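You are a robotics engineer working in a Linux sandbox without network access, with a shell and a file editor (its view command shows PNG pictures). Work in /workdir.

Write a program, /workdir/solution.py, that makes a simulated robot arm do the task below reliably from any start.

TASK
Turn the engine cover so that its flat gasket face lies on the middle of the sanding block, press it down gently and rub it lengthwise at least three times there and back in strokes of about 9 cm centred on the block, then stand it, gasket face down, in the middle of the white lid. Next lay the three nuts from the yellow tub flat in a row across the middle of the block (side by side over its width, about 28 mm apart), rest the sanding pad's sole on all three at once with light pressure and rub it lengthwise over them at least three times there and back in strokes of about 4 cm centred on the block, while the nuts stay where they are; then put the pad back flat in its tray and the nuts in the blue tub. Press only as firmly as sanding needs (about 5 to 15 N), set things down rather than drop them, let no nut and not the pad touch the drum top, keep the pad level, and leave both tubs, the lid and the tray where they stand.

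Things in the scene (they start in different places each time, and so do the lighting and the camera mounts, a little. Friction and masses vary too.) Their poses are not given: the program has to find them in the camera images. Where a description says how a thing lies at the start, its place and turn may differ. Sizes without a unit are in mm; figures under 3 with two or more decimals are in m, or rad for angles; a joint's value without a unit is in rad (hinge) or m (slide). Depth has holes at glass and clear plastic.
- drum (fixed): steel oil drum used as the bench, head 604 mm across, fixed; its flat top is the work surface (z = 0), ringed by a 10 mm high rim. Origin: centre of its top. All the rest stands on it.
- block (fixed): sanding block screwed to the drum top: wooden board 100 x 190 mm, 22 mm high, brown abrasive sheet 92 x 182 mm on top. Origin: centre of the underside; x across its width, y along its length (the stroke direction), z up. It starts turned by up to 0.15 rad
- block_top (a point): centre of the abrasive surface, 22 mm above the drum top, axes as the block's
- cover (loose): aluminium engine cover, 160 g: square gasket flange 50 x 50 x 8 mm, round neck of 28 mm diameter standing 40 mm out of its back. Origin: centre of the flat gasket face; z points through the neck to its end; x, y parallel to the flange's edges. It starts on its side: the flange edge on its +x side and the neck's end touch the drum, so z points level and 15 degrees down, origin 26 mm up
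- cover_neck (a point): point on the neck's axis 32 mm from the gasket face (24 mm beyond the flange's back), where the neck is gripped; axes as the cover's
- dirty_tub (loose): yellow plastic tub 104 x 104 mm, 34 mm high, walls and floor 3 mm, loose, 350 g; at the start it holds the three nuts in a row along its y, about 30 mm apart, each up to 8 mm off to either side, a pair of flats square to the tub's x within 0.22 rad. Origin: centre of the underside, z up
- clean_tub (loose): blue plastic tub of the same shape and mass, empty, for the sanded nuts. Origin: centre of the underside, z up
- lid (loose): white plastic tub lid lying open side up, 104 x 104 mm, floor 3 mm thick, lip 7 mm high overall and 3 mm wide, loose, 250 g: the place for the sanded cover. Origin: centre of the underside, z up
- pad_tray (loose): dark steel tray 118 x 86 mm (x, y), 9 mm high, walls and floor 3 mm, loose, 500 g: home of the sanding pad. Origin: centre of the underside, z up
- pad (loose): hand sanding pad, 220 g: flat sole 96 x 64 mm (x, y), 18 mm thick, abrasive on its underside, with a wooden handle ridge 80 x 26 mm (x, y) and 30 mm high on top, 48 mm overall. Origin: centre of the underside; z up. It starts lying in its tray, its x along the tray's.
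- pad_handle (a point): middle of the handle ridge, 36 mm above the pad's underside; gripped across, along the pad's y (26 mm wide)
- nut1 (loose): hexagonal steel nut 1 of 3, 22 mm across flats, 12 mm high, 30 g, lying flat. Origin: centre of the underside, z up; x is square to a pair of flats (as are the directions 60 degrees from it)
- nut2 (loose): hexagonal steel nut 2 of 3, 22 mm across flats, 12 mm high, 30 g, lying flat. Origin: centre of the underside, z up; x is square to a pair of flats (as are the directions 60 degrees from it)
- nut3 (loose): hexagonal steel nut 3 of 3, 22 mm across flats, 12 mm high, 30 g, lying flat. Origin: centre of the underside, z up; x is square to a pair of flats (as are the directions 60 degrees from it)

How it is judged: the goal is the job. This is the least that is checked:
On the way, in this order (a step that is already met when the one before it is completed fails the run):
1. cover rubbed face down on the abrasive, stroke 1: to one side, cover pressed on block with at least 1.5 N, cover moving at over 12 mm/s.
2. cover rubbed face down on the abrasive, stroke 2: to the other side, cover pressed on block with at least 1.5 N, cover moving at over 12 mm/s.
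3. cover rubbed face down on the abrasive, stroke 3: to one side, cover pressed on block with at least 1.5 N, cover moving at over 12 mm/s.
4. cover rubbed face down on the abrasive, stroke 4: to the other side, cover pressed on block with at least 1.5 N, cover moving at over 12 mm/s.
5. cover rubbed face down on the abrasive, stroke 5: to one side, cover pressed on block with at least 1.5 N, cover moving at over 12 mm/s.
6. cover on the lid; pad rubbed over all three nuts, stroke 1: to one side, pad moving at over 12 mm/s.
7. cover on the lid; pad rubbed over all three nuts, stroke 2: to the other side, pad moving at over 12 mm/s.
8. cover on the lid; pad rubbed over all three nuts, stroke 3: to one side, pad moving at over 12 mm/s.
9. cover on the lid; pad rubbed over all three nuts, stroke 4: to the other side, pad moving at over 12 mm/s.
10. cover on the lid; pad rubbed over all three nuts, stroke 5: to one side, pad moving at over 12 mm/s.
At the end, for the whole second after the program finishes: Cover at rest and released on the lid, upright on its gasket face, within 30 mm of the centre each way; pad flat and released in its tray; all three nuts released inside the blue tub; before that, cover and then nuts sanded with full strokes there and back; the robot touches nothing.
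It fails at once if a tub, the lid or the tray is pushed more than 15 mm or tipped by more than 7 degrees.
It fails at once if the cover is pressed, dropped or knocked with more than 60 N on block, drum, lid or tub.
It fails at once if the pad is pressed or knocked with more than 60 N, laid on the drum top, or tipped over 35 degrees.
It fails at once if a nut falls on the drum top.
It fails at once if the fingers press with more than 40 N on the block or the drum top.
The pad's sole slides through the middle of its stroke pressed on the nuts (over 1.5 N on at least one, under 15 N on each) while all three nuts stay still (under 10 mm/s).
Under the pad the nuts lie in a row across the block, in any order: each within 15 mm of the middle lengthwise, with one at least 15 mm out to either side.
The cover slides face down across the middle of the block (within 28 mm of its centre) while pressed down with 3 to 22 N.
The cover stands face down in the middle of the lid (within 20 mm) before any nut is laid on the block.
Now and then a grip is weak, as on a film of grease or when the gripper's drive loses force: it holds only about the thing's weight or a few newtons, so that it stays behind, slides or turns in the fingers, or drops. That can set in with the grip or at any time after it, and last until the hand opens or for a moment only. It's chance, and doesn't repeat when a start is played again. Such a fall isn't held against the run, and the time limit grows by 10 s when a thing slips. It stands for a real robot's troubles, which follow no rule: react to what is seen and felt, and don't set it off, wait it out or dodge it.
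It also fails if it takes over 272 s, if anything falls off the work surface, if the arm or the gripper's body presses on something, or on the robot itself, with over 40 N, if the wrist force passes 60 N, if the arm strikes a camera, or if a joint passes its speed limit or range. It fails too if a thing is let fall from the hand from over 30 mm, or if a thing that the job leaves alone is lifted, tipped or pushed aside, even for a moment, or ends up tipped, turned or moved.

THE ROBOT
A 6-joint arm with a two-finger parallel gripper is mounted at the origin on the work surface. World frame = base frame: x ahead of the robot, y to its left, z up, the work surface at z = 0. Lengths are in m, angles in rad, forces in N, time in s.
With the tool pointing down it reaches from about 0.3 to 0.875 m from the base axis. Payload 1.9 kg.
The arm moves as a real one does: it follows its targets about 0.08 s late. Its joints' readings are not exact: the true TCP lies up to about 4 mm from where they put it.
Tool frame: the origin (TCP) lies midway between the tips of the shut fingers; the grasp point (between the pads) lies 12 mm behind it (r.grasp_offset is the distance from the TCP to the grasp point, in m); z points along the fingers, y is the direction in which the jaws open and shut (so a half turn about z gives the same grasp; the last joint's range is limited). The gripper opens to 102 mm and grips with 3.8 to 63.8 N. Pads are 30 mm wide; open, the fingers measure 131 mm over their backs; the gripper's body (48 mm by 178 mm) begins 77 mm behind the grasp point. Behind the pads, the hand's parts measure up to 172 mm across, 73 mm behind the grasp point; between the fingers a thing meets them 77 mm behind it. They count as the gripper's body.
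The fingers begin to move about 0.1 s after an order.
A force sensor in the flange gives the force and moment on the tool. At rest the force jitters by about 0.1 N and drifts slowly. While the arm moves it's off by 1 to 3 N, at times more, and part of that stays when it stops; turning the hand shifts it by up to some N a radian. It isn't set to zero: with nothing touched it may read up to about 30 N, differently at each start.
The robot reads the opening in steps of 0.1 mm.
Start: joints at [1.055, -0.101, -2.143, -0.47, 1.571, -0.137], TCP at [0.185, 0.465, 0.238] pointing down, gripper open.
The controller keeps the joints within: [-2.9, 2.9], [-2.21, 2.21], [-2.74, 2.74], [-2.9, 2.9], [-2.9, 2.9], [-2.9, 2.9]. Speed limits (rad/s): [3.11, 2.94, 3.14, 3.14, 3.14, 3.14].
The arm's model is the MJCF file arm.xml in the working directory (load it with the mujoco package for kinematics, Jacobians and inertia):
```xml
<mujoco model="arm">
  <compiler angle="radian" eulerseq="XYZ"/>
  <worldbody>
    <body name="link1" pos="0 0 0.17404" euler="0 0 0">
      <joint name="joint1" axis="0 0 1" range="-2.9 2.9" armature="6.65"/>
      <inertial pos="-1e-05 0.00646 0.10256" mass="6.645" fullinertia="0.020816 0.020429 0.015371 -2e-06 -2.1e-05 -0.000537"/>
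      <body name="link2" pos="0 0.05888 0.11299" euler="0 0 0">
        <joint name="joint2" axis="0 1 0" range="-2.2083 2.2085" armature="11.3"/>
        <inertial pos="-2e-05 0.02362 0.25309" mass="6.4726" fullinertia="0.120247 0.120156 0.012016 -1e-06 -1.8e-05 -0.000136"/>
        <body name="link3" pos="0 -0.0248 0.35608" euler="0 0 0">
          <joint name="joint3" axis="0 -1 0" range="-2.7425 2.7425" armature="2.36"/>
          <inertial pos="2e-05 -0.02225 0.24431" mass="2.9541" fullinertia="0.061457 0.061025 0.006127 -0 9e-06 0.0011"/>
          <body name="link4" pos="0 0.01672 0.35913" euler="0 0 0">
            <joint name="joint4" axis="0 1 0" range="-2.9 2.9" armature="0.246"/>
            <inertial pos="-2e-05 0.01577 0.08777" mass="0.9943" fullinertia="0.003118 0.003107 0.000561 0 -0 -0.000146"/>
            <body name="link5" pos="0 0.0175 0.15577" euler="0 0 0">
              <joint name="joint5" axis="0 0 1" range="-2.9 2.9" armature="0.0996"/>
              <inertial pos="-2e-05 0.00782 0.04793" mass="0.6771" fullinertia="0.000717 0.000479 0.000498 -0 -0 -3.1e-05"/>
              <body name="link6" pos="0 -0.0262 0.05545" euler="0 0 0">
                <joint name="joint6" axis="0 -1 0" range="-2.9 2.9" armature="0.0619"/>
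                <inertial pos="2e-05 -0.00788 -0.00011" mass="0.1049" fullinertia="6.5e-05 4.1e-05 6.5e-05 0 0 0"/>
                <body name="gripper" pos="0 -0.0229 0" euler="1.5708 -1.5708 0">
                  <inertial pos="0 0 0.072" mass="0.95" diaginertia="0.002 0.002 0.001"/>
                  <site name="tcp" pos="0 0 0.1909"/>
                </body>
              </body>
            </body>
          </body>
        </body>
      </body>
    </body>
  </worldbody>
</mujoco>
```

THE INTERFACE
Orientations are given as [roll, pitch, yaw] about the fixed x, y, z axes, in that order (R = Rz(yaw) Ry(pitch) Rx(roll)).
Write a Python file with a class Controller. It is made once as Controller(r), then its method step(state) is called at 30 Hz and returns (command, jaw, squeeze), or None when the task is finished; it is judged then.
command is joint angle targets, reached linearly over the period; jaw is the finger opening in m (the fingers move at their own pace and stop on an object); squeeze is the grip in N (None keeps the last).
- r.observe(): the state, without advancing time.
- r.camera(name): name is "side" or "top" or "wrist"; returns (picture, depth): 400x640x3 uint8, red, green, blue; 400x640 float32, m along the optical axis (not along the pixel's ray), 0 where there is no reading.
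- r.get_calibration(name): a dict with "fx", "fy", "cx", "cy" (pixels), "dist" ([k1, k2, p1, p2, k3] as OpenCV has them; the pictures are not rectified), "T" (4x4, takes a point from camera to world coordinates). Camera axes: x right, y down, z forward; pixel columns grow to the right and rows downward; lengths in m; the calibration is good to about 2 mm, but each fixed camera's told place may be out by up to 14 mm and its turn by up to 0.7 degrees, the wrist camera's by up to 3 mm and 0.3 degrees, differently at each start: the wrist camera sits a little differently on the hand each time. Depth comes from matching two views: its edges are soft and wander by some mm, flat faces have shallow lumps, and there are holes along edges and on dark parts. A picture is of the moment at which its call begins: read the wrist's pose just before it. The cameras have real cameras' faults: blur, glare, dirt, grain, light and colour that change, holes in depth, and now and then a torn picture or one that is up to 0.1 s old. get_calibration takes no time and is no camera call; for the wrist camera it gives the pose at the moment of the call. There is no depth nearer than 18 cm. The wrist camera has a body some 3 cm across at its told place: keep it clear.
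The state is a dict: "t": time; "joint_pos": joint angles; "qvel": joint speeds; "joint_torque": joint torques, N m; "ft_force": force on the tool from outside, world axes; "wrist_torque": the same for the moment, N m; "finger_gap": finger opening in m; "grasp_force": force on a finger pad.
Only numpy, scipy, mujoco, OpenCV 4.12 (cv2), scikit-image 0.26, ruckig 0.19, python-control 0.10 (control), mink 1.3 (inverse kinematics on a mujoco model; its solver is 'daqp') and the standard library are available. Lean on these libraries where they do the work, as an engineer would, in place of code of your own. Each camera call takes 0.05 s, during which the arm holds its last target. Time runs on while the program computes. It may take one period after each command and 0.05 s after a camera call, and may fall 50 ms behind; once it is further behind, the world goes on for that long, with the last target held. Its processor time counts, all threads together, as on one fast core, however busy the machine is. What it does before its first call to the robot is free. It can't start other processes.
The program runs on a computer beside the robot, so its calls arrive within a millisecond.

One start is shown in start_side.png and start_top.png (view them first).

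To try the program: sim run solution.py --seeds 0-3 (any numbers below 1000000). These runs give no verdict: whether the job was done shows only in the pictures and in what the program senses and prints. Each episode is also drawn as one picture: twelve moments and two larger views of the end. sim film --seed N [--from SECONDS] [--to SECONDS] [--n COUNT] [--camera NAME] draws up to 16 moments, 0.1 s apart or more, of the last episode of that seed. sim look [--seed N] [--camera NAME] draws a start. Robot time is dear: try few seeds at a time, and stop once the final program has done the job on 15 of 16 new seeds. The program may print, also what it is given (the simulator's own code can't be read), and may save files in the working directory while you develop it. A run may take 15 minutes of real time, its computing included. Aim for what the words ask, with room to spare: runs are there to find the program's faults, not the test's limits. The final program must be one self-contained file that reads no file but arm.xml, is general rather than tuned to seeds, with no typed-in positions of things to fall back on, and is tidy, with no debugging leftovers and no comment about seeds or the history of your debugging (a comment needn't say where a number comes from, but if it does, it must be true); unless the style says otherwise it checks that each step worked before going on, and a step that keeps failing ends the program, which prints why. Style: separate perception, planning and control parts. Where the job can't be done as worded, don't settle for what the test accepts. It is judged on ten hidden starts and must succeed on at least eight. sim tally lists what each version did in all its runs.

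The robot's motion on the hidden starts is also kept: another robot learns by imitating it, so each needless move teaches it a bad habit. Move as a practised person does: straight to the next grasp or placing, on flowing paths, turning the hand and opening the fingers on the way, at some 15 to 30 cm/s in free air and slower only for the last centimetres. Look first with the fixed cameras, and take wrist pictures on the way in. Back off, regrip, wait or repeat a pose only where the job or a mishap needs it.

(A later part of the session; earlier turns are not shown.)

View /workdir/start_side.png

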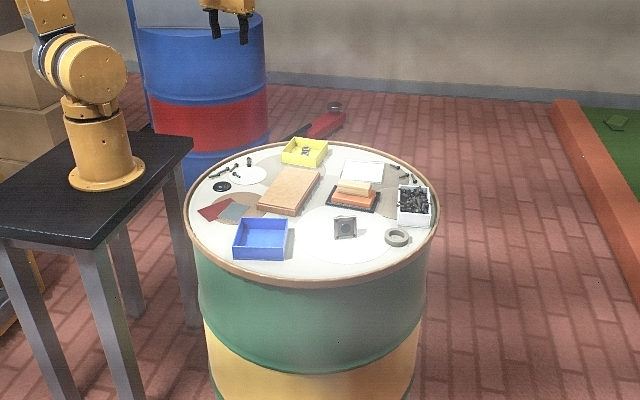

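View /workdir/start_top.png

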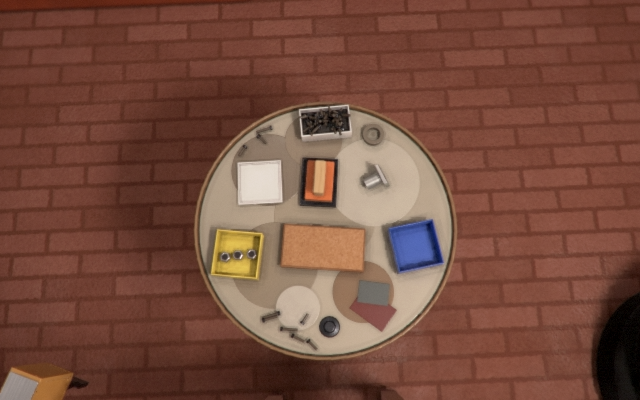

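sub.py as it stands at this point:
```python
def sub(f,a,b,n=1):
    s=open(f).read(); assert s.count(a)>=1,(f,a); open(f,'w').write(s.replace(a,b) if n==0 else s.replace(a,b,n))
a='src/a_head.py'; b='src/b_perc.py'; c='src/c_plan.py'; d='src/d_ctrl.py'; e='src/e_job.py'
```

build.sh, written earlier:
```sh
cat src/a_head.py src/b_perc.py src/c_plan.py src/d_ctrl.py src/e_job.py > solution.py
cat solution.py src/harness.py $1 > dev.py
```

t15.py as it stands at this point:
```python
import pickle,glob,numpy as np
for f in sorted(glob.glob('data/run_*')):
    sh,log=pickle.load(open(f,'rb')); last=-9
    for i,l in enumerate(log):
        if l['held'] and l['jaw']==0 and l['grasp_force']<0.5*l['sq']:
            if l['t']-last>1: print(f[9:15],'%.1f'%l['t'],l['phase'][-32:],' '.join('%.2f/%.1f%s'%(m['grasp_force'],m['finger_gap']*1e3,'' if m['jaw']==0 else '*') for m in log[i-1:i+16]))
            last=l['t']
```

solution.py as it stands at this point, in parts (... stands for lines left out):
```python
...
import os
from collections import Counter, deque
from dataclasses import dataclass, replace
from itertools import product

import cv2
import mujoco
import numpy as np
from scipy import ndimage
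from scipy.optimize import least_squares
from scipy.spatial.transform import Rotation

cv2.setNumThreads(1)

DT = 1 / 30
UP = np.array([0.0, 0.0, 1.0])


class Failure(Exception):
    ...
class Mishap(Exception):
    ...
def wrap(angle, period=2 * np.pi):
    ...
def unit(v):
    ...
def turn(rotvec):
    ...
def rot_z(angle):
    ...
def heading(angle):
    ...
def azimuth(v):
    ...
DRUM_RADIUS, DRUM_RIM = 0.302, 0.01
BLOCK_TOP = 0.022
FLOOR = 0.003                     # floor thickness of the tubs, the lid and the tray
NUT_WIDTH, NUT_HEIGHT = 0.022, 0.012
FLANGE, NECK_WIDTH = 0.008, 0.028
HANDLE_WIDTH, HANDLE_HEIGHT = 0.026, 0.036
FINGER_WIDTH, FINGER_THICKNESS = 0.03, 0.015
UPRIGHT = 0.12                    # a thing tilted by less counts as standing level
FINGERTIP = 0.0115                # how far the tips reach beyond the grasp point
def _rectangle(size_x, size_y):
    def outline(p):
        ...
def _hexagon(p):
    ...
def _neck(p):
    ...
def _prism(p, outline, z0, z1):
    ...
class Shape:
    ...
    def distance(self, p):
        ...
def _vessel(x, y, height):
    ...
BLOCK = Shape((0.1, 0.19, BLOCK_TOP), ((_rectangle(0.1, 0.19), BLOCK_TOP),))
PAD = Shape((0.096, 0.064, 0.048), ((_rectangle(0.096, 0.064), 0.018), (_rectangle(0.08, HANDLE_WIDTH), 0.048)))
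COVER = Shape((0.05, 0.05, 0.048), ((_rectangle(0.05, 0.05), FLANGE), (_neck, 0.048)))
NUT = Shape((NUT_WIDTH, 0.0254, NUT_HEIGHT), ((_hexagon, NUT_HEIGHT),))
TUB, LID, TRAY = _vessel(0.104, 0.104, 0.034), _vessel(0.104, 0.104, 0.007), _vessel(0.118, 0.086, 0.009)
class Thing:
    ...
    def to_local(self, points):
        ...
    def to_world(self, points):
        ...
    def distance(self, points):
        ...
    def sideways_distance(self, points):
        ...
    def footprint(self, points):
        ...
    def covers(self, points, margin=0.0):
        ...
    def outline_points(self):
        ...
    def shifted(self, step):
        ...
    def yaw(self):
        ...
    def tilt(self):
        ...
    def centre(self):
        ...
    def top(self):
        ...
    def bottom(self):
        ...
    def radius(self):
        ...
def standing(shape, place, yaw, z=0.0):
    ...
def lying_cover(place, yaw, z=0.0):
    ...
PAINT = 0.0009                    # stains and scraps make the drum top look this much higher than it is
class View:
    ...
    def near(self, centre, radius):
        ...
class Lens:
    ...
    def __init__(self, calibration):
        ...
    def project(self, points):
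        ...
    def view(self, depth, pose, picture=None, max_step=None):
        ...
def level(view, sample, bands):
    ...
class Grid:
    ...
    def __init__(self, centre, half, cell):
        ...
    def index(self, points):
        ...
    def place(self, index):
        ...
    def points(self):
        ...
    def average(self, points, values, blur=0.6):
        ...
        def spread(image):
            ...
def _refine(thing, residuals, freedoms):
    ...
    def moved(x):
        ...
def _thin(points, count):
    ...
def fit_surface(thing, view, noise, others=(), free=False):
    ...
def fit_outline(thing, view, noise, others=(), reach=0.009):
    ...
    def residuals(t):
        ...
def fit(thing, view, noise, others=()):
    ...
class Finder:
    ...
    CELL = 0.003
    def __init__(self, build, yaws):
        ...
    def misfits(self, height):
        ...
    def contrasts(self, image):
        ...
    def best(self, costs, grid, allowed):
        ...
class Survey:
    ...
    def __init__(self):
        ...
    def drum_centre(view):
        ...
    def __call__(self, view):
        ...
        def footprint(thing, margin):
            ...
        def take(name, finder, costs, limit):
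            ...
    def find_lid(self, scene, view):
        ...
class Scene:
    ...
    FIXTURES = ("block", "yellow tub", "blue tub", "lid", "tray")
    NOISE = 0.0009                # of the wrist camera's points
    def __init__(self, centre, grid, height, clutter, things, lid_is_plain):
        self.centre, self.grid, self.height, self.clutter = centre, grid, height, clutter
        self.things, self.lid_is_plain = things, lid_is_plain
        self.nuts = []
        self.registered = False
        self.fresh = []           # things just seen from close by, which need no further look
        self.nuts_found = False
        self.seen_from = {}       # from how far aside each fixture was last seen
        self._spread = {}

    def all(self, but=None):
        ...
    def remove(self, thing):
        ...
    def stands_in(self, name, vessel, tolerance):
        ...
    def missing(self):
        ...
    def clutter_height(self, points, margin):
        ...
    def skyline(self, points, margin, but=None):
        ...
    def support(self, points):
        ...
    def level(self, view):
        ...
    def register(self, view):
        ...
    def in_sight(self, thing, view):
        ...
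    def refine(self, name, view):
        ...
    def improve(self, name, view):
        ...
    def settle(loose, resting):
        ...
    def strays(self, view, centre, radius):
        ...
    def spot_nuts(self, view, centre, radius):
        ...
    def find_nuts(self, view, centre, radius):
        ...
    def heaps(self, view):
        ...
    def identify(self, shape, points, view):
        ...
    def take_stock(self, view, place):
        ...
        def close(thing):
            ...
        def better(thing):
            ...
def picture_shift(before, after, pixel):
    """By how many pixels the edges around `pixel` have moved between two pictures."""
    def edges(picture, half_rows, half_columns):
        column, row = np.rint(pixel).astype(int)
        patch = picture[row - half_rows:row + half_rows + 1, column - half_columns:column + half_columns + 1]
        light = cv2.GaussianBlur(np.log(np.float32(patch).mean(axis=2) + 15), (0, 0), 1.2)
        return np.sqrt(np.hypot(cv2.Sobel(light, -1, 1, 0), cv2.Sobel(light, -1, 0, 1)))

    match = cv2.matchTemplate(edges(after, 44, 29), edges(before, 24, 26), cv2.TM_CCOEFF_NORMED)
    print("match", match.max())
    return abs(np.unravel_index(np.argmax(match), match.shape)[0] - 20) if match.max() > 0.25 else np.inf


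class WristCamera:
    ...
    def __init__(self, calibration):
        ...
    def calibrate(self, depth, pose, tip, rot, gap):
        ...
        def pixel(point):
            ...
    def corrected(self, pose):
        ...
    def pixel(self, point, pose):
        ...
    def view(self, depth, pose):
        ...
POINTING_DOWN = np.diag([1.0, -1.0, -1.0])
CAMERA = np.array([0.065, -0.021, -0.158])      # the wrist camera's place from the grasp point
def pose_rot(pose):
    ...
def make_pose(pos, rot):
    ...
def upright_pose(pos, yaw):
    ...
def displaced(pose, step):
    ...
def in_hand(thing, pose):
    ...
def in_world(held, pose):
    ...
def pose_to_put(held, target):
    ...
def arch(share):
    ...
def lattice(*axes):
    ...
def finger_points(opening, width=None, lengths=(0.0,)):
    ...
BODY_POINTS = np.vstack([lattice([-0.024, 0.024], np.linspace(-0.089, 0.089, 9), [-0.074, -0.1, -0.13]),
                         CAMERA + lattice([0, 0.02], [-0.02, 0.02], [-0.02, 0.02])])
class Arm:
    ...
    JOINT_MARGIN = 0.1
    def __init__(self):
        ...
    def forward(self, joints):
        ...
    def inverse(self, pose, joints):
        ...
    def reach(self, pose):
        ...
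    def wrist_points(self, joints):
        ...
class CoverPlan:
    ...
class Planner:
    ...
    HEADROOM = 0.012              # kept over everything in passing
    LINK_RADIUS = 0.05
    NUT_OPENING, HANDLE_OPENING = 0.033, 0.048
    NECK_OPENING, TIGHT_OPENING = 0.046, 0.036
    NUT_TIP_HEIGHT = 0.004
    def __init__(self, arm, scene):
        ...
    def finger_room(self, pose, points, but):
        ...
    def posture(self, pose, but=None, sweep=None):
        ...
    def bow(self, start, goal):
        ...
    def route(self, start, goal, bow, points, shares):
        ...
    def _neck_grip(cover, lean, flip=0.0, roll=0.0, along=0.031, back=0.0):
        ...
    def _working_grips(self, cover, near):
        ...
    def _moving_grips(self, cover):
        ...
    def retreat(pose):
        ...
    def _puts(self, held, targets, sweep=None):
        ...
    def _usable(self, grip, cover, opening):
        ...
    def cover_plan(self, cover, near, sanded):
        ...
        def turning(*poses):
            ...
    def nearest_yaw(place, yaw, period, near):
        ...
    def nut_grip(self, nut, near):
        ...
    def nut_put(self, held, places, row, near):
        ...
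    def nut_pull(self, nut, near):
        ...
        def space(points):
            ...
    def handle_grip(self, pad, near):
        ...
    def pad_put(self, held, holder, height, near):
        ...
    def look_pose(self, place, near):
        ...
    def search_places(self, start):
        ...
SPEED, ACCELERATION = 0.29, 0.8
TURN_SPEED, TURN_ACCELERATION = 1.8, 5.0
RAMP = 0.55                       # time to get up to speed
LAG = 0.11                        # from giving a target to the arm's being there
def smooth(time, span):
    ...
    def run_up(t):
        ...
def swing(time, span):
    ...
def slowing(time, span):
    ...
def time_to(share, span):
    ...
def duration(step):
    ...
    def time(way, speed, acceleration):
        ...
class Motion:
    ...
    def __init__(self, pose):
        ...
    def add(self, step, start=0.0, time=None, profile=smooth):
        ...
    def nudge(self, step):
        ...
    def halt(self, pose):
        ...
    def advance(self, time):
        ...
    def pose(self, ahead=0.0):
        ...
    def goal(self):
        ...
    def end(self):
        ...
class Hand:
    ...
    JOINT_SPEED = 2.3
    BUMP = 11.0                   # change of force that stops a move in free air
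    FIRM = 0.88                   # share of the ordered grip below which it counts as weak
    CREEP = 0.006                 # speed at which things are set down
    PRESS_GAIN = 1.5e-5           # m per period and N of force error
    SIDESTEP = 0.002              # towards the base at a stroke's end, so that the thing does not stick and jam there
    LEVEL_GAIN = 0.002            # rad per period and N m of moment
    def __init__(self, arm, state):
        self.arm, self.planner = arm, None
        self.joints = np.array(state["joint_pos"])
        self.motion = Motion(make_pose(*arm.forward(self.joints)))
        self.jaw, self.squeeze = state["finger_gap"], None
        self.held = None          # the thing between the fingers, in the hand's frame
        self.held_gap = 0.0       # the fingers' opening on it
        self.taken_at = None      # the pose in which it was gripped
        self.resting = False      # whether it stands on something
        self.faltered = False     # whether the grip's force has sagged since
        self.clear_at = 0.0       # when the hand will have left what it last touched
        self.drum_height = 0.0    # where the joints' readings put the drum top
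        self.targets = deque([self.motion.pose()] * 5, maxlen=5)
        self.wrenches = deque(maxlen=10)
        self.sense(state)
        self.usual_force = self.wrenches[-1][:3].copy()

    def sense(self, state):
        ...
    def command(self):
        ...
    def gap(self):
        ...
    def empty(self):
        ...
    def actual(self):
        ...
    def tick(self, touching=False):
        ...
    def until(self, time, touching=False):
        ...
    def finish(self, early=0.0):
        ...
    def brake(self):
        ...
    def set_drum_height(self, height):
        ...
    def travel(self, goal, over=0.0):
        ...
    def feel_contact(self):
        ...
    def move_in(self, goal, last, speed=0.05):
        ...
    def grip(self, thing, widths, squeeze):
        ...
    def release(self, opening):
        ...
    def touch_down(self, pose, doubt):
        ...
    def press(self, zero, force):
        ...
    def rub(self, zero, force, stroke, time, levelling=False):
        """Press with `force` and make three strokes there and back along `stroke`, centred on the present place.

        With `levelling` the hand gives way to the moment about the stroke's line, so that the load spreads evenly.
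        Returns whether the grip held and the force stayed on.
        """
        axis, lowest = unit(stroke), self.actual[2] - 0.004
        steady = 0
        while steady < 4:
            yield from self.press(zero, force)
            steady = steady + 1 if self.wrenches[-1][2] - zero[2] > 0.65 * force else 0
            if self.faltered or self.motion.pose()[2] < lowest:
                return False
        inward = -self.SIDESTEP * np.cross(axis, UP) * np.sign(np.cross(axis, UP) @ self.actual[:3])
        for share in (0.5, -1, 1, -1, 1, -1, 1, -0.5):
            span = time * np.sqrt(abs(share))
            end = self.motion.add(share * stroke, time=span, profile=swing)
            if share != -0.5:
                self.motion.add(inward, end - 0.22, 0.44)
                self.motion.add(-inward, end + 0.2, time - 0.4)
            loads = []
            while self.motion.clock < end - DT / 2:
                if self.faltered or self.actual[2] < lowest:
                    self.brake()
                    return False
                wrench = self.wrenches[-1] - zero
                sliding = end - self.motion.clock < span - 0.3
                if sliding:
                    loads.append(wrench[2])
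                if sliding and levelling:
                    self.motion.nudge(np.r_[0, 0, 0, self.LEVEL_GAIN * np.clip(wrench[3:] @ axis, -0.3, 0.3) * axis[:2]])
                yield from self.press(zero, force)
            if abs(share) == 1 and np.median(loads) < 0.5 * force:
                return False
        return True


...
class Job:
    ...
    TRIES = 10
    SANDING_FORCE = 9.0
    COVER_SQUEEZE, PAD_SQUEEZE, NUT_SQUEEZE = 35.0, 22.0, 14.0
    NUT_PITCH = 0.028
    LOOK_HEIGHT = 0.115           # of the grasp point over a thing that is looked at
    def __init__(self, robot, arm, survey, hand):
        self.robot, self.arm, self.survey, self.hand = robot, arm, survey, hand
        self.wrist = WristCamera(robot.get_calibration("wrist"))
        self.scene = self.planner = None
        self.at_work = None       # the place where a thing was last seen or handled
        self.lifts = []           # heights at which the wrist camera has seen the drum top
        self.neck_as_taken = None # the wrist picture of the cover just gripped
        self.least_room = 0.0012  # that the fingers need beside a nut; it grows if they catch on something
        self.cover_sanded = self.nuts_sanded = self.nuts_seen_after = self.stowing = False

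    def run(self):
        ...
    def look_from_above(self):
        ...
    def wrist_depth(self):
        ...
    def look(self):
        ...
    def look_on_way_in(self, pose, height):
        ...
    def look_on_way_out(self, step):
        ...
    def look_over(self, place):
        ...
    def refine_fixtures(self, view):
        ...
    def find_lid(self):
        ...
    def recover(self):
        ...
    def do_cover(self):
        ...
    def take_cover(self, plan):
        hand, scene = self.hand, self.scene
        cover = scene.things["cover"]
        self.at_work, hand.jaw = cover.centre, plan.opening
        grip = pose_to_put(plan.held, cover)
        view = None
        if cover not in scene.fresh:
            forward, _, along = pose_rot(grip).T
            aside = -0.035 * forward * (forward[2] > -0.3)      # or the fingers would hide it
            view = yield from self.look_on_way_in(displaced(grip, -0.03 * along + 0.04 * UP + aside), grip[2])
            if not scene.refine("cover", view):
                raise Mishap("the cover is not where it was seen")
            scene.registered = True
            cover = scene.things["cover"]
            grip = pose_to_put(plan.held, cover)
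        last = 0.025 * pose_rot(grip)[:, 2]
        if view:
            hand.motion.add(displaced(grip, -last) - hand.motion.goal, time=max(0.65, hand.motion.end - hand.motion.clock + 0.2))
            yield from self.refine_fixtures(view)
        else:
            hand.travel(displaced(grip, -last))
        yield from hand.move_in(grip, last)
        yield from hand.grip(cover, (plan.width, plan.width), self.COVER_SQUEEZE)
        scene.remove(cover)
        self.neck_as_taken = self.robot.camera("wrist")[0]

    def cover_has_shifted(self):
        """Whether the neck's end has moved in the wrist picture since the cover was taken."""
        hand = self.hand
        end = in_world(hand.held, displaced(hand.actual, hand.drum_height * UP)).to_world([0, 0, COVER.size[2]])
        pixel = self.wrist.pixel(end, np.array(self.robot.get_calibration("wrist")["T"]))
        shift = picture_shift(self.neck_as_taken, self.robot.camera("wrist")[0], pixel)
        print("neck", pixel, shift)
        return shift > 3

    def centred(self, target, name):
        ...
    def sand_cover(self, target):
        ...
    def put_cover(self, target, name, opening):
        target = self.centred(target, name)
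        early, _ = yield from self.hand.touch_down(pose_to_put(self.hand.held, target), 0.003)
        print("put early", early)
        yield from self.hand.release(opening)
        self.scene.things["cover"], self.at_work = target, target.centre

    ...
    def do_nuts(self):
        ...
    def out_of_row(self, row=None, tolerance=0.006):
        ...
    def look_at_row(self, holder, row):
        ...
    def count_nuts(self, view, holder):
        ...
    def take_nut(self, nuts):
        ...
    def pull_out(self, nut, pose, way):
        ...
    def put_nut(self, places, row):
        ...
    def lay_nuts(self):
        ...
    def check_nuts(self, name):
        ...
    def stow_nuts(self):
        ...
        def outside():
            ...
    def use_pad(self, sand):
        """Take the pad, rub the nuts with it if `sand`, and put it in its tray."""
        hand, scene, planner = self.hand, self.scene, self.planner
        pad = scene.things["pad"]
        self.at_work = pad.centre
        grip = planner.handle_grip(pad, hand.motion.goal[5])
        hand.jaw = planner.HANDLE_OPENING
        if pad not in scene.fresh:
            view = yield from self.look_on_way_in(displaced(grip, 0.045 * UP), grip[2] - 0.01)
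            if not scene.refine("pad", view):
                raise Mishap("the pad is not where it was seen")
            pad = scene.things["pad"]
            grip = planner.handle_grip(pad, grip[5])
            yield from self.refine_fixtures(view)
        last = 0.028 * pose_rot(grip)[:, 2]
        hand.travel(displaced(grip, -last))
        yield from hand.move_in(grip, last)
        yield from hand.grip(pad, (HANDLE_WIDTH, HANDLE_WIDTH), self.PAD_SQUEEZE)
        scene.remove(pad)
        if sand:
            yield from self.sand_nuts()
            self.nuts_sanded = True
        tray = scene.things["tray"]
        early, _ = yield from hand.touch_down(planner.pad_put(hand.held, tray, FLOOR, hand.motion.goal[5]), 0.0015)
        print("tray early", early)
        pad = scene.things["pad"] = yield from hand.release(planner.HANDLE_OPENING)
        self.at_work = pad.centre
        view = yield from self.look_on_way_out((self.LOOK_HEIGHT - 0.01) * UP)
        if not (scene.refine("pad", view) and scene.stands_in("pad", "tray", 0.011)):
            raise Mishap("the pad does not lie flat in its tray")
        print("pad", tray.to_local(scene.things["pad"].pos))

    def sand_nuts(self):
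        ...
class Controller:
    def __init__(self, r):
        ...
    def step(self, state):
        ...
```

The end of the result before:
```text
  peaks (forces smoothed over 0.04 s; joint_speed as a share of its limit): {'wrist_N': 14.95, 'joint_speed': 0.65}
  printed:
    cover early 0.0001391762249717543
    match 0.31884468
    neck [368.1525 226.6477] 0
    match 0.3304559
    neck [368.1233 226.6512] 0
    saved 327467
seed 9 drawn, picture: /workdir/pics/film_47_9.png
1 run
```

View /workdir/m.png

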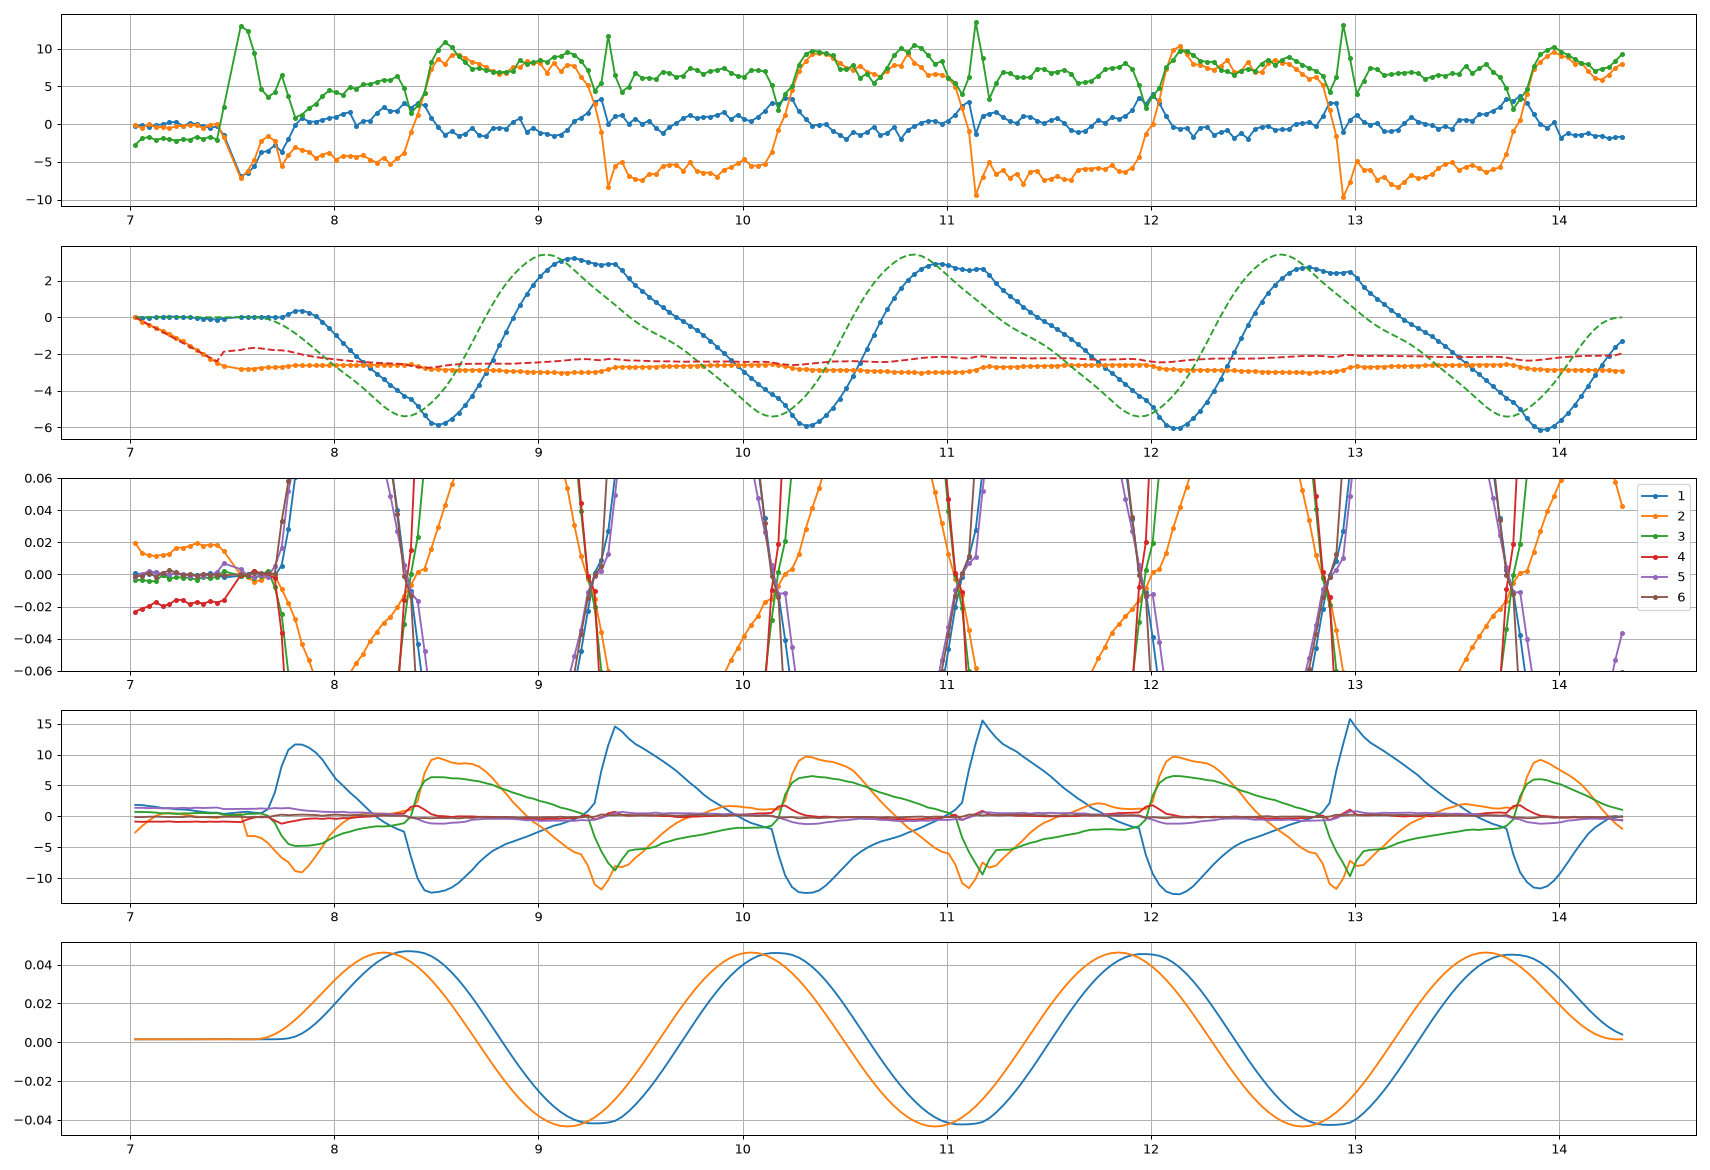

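```bash
cd /workdir && python - <<'E'
from sub import *
sub(d,'''self.motion.add(inward, end - 0.22, 0.44)''','''self.motion.add(inward, end - 0.18, 0.48)''')
sub(d,'''self.motion.add(-inward, end + 0.2, time - 0.4)''','''self.motion.add(-inward, end + 0.26, time - 0.4)''')
E
cat > t17.py <<'E'
import pickle,glob,numpy as np,cv2
rows=[]
for f in sorted(glob.glob('data/run_*')):
    sh,log=pickle.load(open(f,'rb')); w=[s for s in sh if s['st']['grasp_force']>30][-3:]
    if len(w)<3: continue
    r=np.hstack([cv2.resize(s['im'][170:290,315:420,::-1],None,fx=2,fy=2) for s in w]); cv2.putText(r,f[9:15],(3,15),0,.5,(0,255,255),1); rows.append(r)
while len(rows)%3: rows.append(rows[0]*0)
cv2.imwrite('m.png',np.vstack([np.hstack(rows[i:i+3]) for i in range(0,len(rows),3)]))
E
python t17.py
```

View /workdir/m.png

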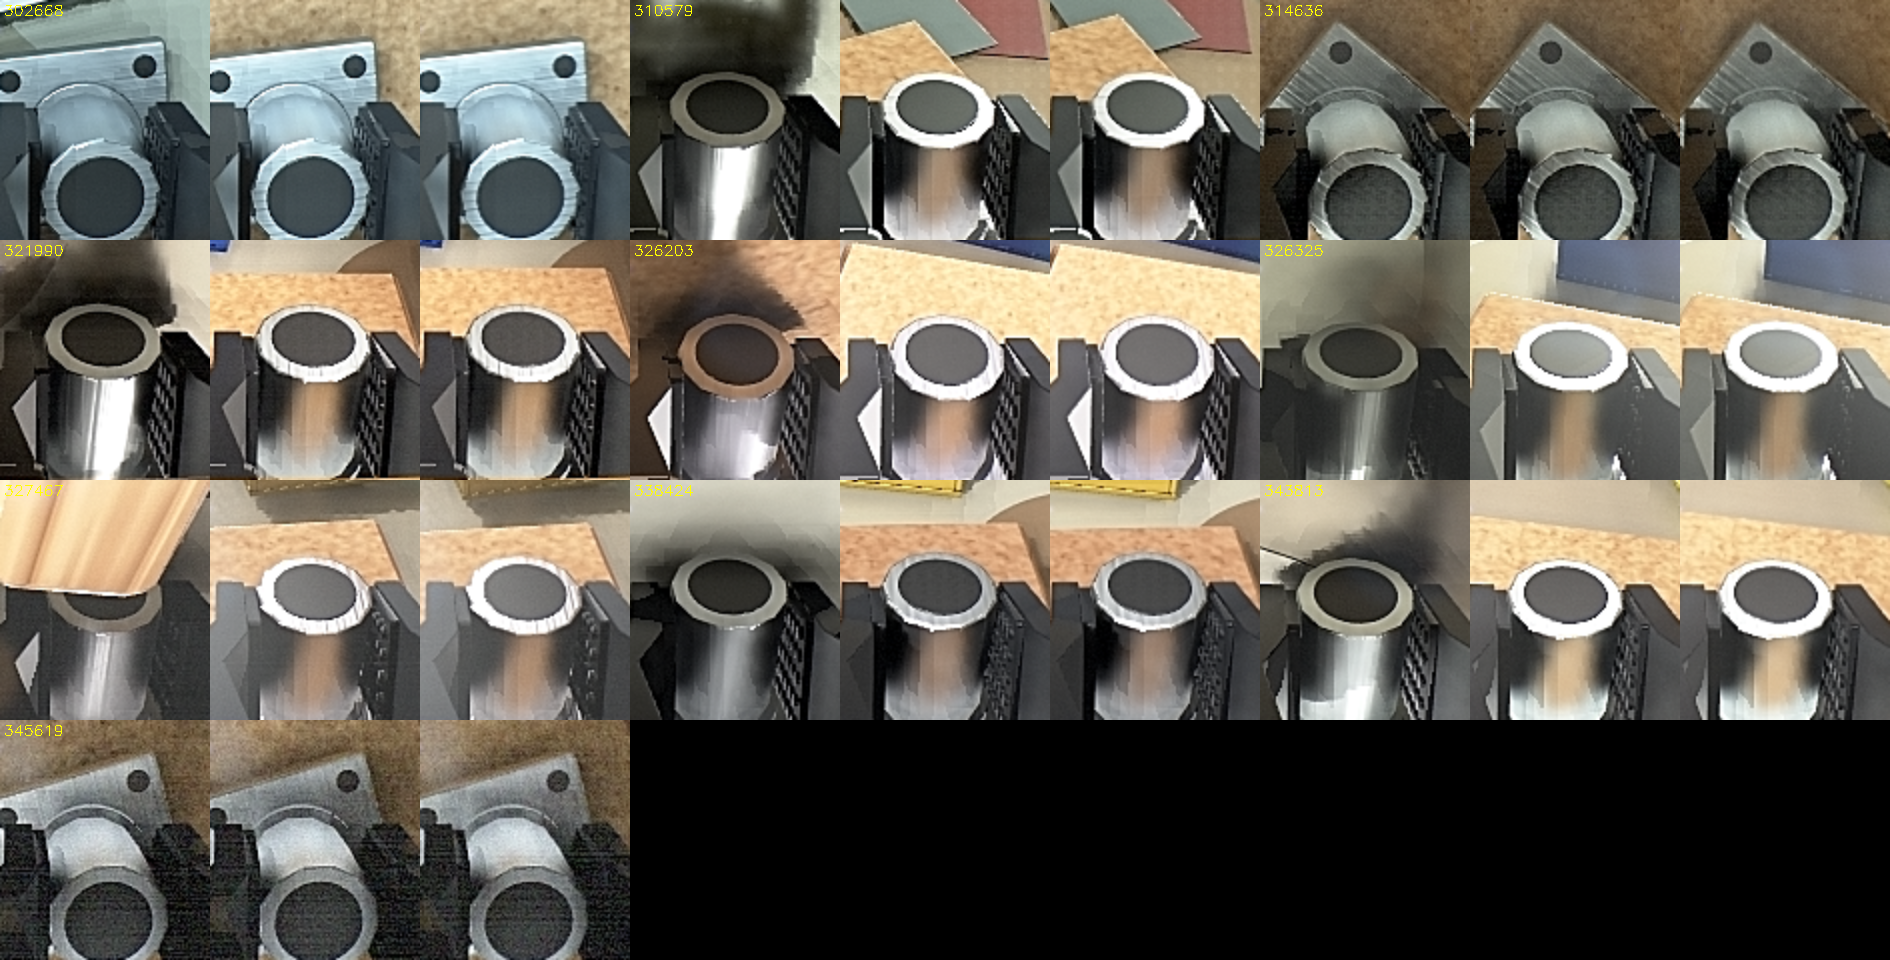

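```bash
cd /workdir && python - <<'E'
from sub import *
import re
sub(e,'''        """Whether the neck's end has moved in the wrist picture since the cover was taken."""''','''        """Whether the neck's end has moved since the last wrist picture of it."""''')
sub(e,'''        shift = picture_shift(self.neck_as_taken, self.robot.camera("wrist")[0], pixel)
        print("neck", pixel, shift)
        return shift > 3
''','''        before, self.neck_picture = self.neck_picture, self.robot.camera("wrist")[0]
        return picture_shift(before, self.neck_picture, pixel) > 3
''')
sub(e,"self.neck_as_taken = None # the wrist picture of the cover just gripped","self.neck_picture = None  # the last wrist picture of the cover in the fingers")
sub(e,"self.neck_as_taken","self.neck_picture",0)
sub(e,"            scene.registered = True\n","")
sub(e,"        scene.remove(cover)\n","        scene.remove(cover)\n        scene.registered = True\n")
sub(e,'''        early, _ = yield from self.hand.touch_down(pose_to_put(self.hand.held, target), 0.003)
''','''        yield from self.hand.touch_down(pose_to_put(self.hand.held, target), 0.003)
''')
sub(e,"early, _ = yield from hand.touch_down(planner.pad_put","yield from hand.touch_down(planner.pad_put")
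s=open(e).read()
s=re.sub(r'''\n +print\((?!f"\{self.hand|"The job|f"Stopped).*''','',s); open(e,'w').write(s)
sub(b,'    print("match", match.max())\n','')
sub(b,"0.002]  if","0.002] if")
sub(b,"        self.registered = False\n","        self.registered = False   # whether the top camera's offset from the wrist camera is settled\n")
sub(b,"        self.nuts_found = False\n","        self.nuts_found = False   # whether the nuts have been looked for yet\n")
E
sh build.sh; grep -n "print(" solution.py; python -m pyflakes solution.py; awk 'length>125{print FILENAME":"FNR": "$0}' src/[a-e]*.py; python - <<'E'
import ast,re
s=open('solution.py').read(); t=ast.parse(s)
names=set()
for n in ast.walk(t):
    if isinstance(n,(ast.FunctionDef,ast.ClassDef)): names.add(n.name)
    if isinstance(n,ast.Name) and isinstance(n.ctx,ast.Store) and n.id.isupper(): names.add(n.id)
    if isinstance(n,ast.Attribute) and isinstance(n.ctx,ast.Store): names.add(n.attr)
    if isinstance(n,ast.alias): names.add(n.asname or n.name)
print([n for n in names if len(re.findall(r'\b'+n+r'\b',s))<2])
for f in ast.walk(t):
    if isinstance(f,ast.FunctionDef):
        st={n.id for n in ast.walk(f) if isinstance(n,ast.Name) and isinstance(n.ctx,ast.Store)}|{a.arg for a in f.args.args}
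        ld={n.id for n in ast.walk(f) if isinstance(n,ast.Name) and isinstance(n.ctx,ast.Load)}
        if st-ld-{'_','self'}: print(f.name,st-ld)
E
```

```text
136:    def footprint(self, points):
142:        local, half = self.footprint(points)
426:        def footprint(thing, margin):
434:            free[footprint(thing, 0.015)] = False
446:        taken = np.any([footprint(thing, 0.007) for thing in things.values()], axis=0)
461:        clutter = np.where(taken | footprint(things["lid"], 0.007), np.float32(0), cv2.GaussianBlur(height, (0, 0), 0.8))
562:        local, half = thing.footprint(points)
1517:                print(f"{self.hand.state['t']:.1f} s, {what}: {mishap}")
1889:            print("The job is done.")
1891:            print(f"Stopped: {reason}.")
solution.py:16:1: 'scipy.spatial.transform.Rotation' imported but unused
src/a_head.py:133:         solid = np.min([np.where(local[:, 2] < height + 0.001, outline(local), 1) for outline, height in self.shape.prisms], axis=0)
src/b_perc.py:149:         return np.concatenate([np.logaddexp(0, 2 * side * outline(t.to_local(rays)) / noise) / 2 for outline, rays, side in layers])
src/b_perc.py:213:         self.pad = Finder(lambda at, yaw: [standing(PAD, at, yaw, FLOOR), standing(TRAY, at, yaw)], np.arange(18) * np.pi / 18)
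src/b_perc.py:398:         same = abs(loose.tilt - resting.tilt) < (0.1 if loose.shape is COVER else 0.035) and abs(loose.top - resting.top) < 0.004
src/b_perc.py:465:             rots = [rot_z(k * np.pi / 4) @ turn([0, tilt, 0]) for tilt, count in ((np.pi / 2, 4), (0.6, 8)) for k in range(count)]
src/b_perc.py:477:             return thing if thing.rot[2, 2] > 0 else Thing(NUT, thing.to_world([0, 0, NUT_HEIGHT]), thing.rot @ turn([np.pi, 0, 0]))
src/b_perc.py:479:             return self.settle(thing, fit(lying_cover(thing.centre, azimuth(thing.rot[:, 2]), floor), view, self.NOISE, self.all())[0])
src/c_plan.py:208:             for back, roll, along, lean, flip in product((0, 0.003, 0.006), (0, 0.35, -0.35), (0.031, 0.038), (0, 0.3), flips):
src/c_plan.py:210:         for across, lean, side, back in product(sorted(cover.rot.T[:2], key=lambda edge: abs(edge[2])), (0, 0.6, -0.6), (1, -1), (0.004, 0.012)):
src/c_plan.py:253:                 first, second = min(product(on_block, on_lid), key=lambda way: turning(grip, way[0][1], way[1][1]) + way[0][2] + way[1][2])
src/c_plan.py:263:                 ways = [way for way in self._puts(held, targets) if np.min(fingers @ pose_rot(way[1])[2]) + way[1][2] > BLOCK_TOP]
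src/c_plan.py:282:         if any(other.bottom > nut.centre[2] and np.linalg.norm((other.centre - nut.centre)[:2]) < 0.02 for other in self.scene.nuts):
src/c_plan.py:293:         for skews, slides, enough in (((0,), few, 0.003), ((0, -0.1, 0.1), few, 0.002), (np.arange(-8, 8) * np.pi / 48, many, -1)):
src/d_ctrl.py:41:     return max(time(np.linalg.norm(step[:3]), SPEED, ACCELERATION), time(np.linalg.norm(step[3:]), TURN_SPEED, TURN_ACCELERATION), 0.1)
src/d_ctrl.py:65:         self.base = sum((step * profile(span, span) for step, start, span, profile in self.moves if start + span <= self.clock), self.base)
src/d_ctrl.py:69:         return sum((step * profile(self.clock + ahead - start, span) for step, start, span, profile in self.moves), self.base)
src/e_job.py:173:             hand.motion.add(displaced(grip, -last) - hand.motion.goal, time=max(0.65, hand.motion.end - hand.motion.clock + 0.2))
src/e_job.py:225:         there = np.array([[nut.tilt < UPRIGHT and np.linalg.norm(nut.pos - place) < tolerance for place in places] for nut in nuts])
src/e_job.py:321:         view = yield from self.look_on_way_out((self.scene.nuts[-1].top + self.LOOK_HEIGHT + 0.005 - hand.motion.goal[2]) * UP)
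['Controller', '__call__', 'Rotation']
```

```bash
cd /workdir && python - <<'E'
from sub import *
sub(a,"from scipy.spatial.transform import Rotation\n","")
sub(a,"solid = np.min([np.where(local[:, 2] < height + 0.001, outline(local), 1) for outline, height in self.shape.prisms], axis=0)",
"solid = np.min([np.where(local[:, 2] < height + 0.001, outline(local), 1)\n                        for outline, height in self.shape.prisms], axis=0)")
sub(b,"/ noise) / 2 for outline, rays, side in layers])","/ noise) / 2\n                               for outline, rays, side in layers])")
sub(b,"standing(TRAY, at, yaw)], np.arange(18)","standing(TRAY, at, yaw)],\n                          np.arange(18)")
sub(b,"        same = abs(loose.tilt - resting.tilt) < (0.1 if loose.shape is COVER else 0.035) and abs(loose.top - resting.top) < 0.004",
"        doubt = 0.1 if loose.shape is COVER else 0.035\n        same = abs(loose.tilt - resting.tilt) < doubt and abs(loose.top - resting.top) < 0.004")
sub(b,"turn([0, tilt, 0]) for tilt, count in","turn([0, tilt, 0])\n                    for tilt, count in")
sub(b,"            return thing if thing.rot[2, 2] > 0 else Thing(NUT, thing.to_world([0, 0, NUT_HEIGHT]), thing.rot @ turn([np.pi, 0, 0]))",
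"            flipped = Thing(NUT, thing.to_world([0, 0, NUT_HEIGHT]), thing.rot @ turn([np.pi, 0, 0]))\n            return thing if thing.rot[2, 2] > 0 else flipped")
sub(b,'''            return self.settle(thing, fit(lying_cover(thing.centre, azimuth(thing.rot[:, 2]), floor), view, self.NOISE, self.all())[0])
        floor += NUT_HEIGHT * (shape is PAD and thing.pos[2] > floor + 0.008)
        return self.settle(thing, fit(standing(shape, thing.pos, thing.yaw, floor), view, self.NOISE, self.all())[0])
''','''            resting = lying_cover(thing.centre, azimuth(thing.rot[:, 2]), floor)
        else:
            on_nuts = shape is PAD and thing.pos[2] > floor + 0.008
            resting = standing(shape, thing.pos, thing.yaw, floor + on_nuts * NUT_HEIGHT)
        return self.settle(thing, fit(resting, view, self.NOISE, self.all())[0])
''')
sub(c,"product((0, 0.003, 0.006), (0, 0.35, -0.35), (0.031, 0.038), (0, 0.3), flips):","product((0, 0.003, 0.006), (0, 0.35, -0.35), (0.031, 0.038),\n                                                         (0, 0.3), flips):")
sub(c,"        for across, lean, side, back in product(sorted(cover.rot.T[:2], key=lambda edge: abs(edge[2])), (0, 0.6, -0.6), (1, -1), (0.004, 0.012)):",
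"        # Else take the flange across its width.\n        edges = sorted(cover.rot.T[:2], key=lambda edge: abs(edge[2]))\n        for across, lean, side, back in product(edges, (0, 0.6, -0.6), (1, -1), (0.004, 0.012)):")
sub(c,"min(product(on_block, on_lid), key=lambda way","min(product(on_block, on_lid),\n                                    key=lambda way")
sub(c,"for way in self._puts(held, targets) if np.min","for way in self._puts(held, targets)\n                        if np.min")
sub(c,"< 0.02 for other in self.scene.nuts):\n            return None, -1.0","< 0.02\n               for other in self.scene.nuts):\n            return None, -1.0     # another nut lies on it")
sub(c,"        for skews, slides, enough in (((0,), few, 0.003), ((0, -0.1, 0.1), few, 0.002), (np.arange(-8, 8) * np.pi / 48, many, -1)):",
"        searches = ((0,), few, 0.003), ((0, -0.1, 0.1), few, 0.002), (np.arange(-8, 8) * np.pi / 48, many, -1)\n        for skews, slides, enough in searches:")
sub(d,"SPEED, ACCELERATION), time(np","SPEED, ACCELERATION),\n               time(np")
sub(d,'''        self.base = sum((step * profile(span, span) for step, start, span, profile in self.moves if start + span <= self.clock), self.base)
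''','''        self.base = self.base + sum(step * profile(span, span) for step, start, span, profile in self.moves
                                    if start + span <= self.clock)
''')
sub(d,'''        return sum((step * profile(self.clock + ahead - start, span) for step, start, span, profile in self.moves), self.base)
''','''        time = self.clock + ahead
        return self.base + sum(step * profile(time - start, span) for step, start, span, profile in self.moves)
''')
sub(e,"- hand.motion.goal, time=max(","- hand.motion.goal,\n                            time=max(")
sub(e,"< tolerance for place in places] for nut in nuts])","< tolerance for place in places]\n                          for nut in nuts])")
sub(e,"        view = yield from self.look_on_way_out((self.scene.nuts[-1].top + self.LOOK_HEIGHT + 0.005 - hand.motion.goal[2]) * UP)",
"        height = self.scene.nuts[-1].top + self.LOOK_HEIGHT + 0.005\n        view = yield from self.look_on_way_out((height - hand.motion.goal[2]) * UP)")
sub(d,"self.held_gap = 0.0       # the fingers' opening on it","self.held_gap = 0.0       # the fingers' opening on it; 0 once it has slipped")
E
sh build.sh; python -m pyflakes solution.py; sed -n '/^class Hand/,$p' src/d_ctrl.py | tail -45; sim run solution.py --seeds 100-103 2>&1 | tail -60
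```

```text
        raise Mishap("it gave way in the fingers as it was set down")

    def press(self, zero, force):
        """Hold the downward force for one period; `zero` is the wrench without contact."""
        error = self.wrenches[-1][2] - zero[2] - force
        self.motion.nudge(np.clip(error, -12, 12) * self.PRESS_GAIN * UP)
        yield from self.tick(touching=True)

    def rub(self, zero, force, stroke, time, levelling=False):
        """Press with `force` and make three strokes there and back along `stroke`, centred on the present place.

        With `levelling` the hand gives way to the moment about the stroke's line, so that the load spreads evenly.
        Returns whether the grip held and the force stayed on.
        """
        axis, lowest = unit(stroke), self.actual[2] - 0.004
        steady = 0
        while steady < 4:
            yield from self.press(zero, force)
            steady = steady + 1 if self.wrenches[-1][2] - zero[2] > 0.65 * force else 0
            if self.faltered or self.motion.pose()[2] < lowest:
                return False
        inward = -self.SIDESTEP * np.cross(axis, UP) * np.sign(np.cross(axis, UP) @ self.actual[:3])
        for share in (0.5, -1, 1, -1, 1, -1, 1, -0.5):
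            span = time * np.sqrt(abs(share))
            end = self.motion.add(share * stroke, time=span, profile=swing)
            if share != -0.5:
                self.motion.add(inward, end - 0.18, 0.48)
                self.motion.add(-inward, end + 0.26, time - 0.4)
            loads = []
            while self.motion.clock < end - DT / 2:
                if self.faltered or self.actual[2] < lowest:
                    self.brake()
                    return False
                wrench = self.wrenches[-1] - zero
                sliding = end - self.motion.clock < span - 0.3
                if sliding:
                    loads.append(wrench[2])
                if sliding and levelling:
                    self.motion.nudge(np.r_[0, 0, 0, self.LEVEL_GAIN * np.clip(wrench[3:] @ axis, -0.3, 0.3) * axis[:2]])
                yield from self.press(zero, force)
            if abs(share) == 1 and np.median(loads) < 0.5 * force:
                return False
        return True


seed 100: ran (69.28 s, 0.46 s of it while the program computed)
  peaks (forces smoothed over 0.04 s; joint_speed as a share of its limit): {'wrist_N': 43.56, 'joint_speed': 0.73}
  printed:
    4.3 s, sanding the cover: the hand bumped into something
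    The job is done.
seed 101: ran (66.35 s, 0.18 s of it while the program computed)
  peaks (forces smoothed over 0.04 s; joint_speed as a share of its limit): {'wrist_N': 13.61, 'joint_speed': 0.72}
  printed:
    The job is done.
seed 102: ran (68.33 s, 0.19 s of it while the program computed)
  peaks (forces smoothed over 0.04 s; joint_speed as a share of its limit): {'wrist_N': 13.92, 'joint_speed': 0.72}
  printed:
    The job is done.
seed 103: ran (67.44 s, 0.17 s of it while the program computed)
  peaks (forces smoothed over 0.04 s; joint_speed as a share of its limit): {'wrist_N': 16.81, 'joint_speed': 0.73}
  printed:
    The job is done.
seed 100 drawn, picture: /workdir/pics/film_51_100.png
seed 101 drawn, picture: /workdir/pics/film_51_101.png
seed 102 drawn, picture: /workdir/pics/film_51_102.png
seed 103 drawn, picture: /workdir/pics/film_51_103.png
4 run
```

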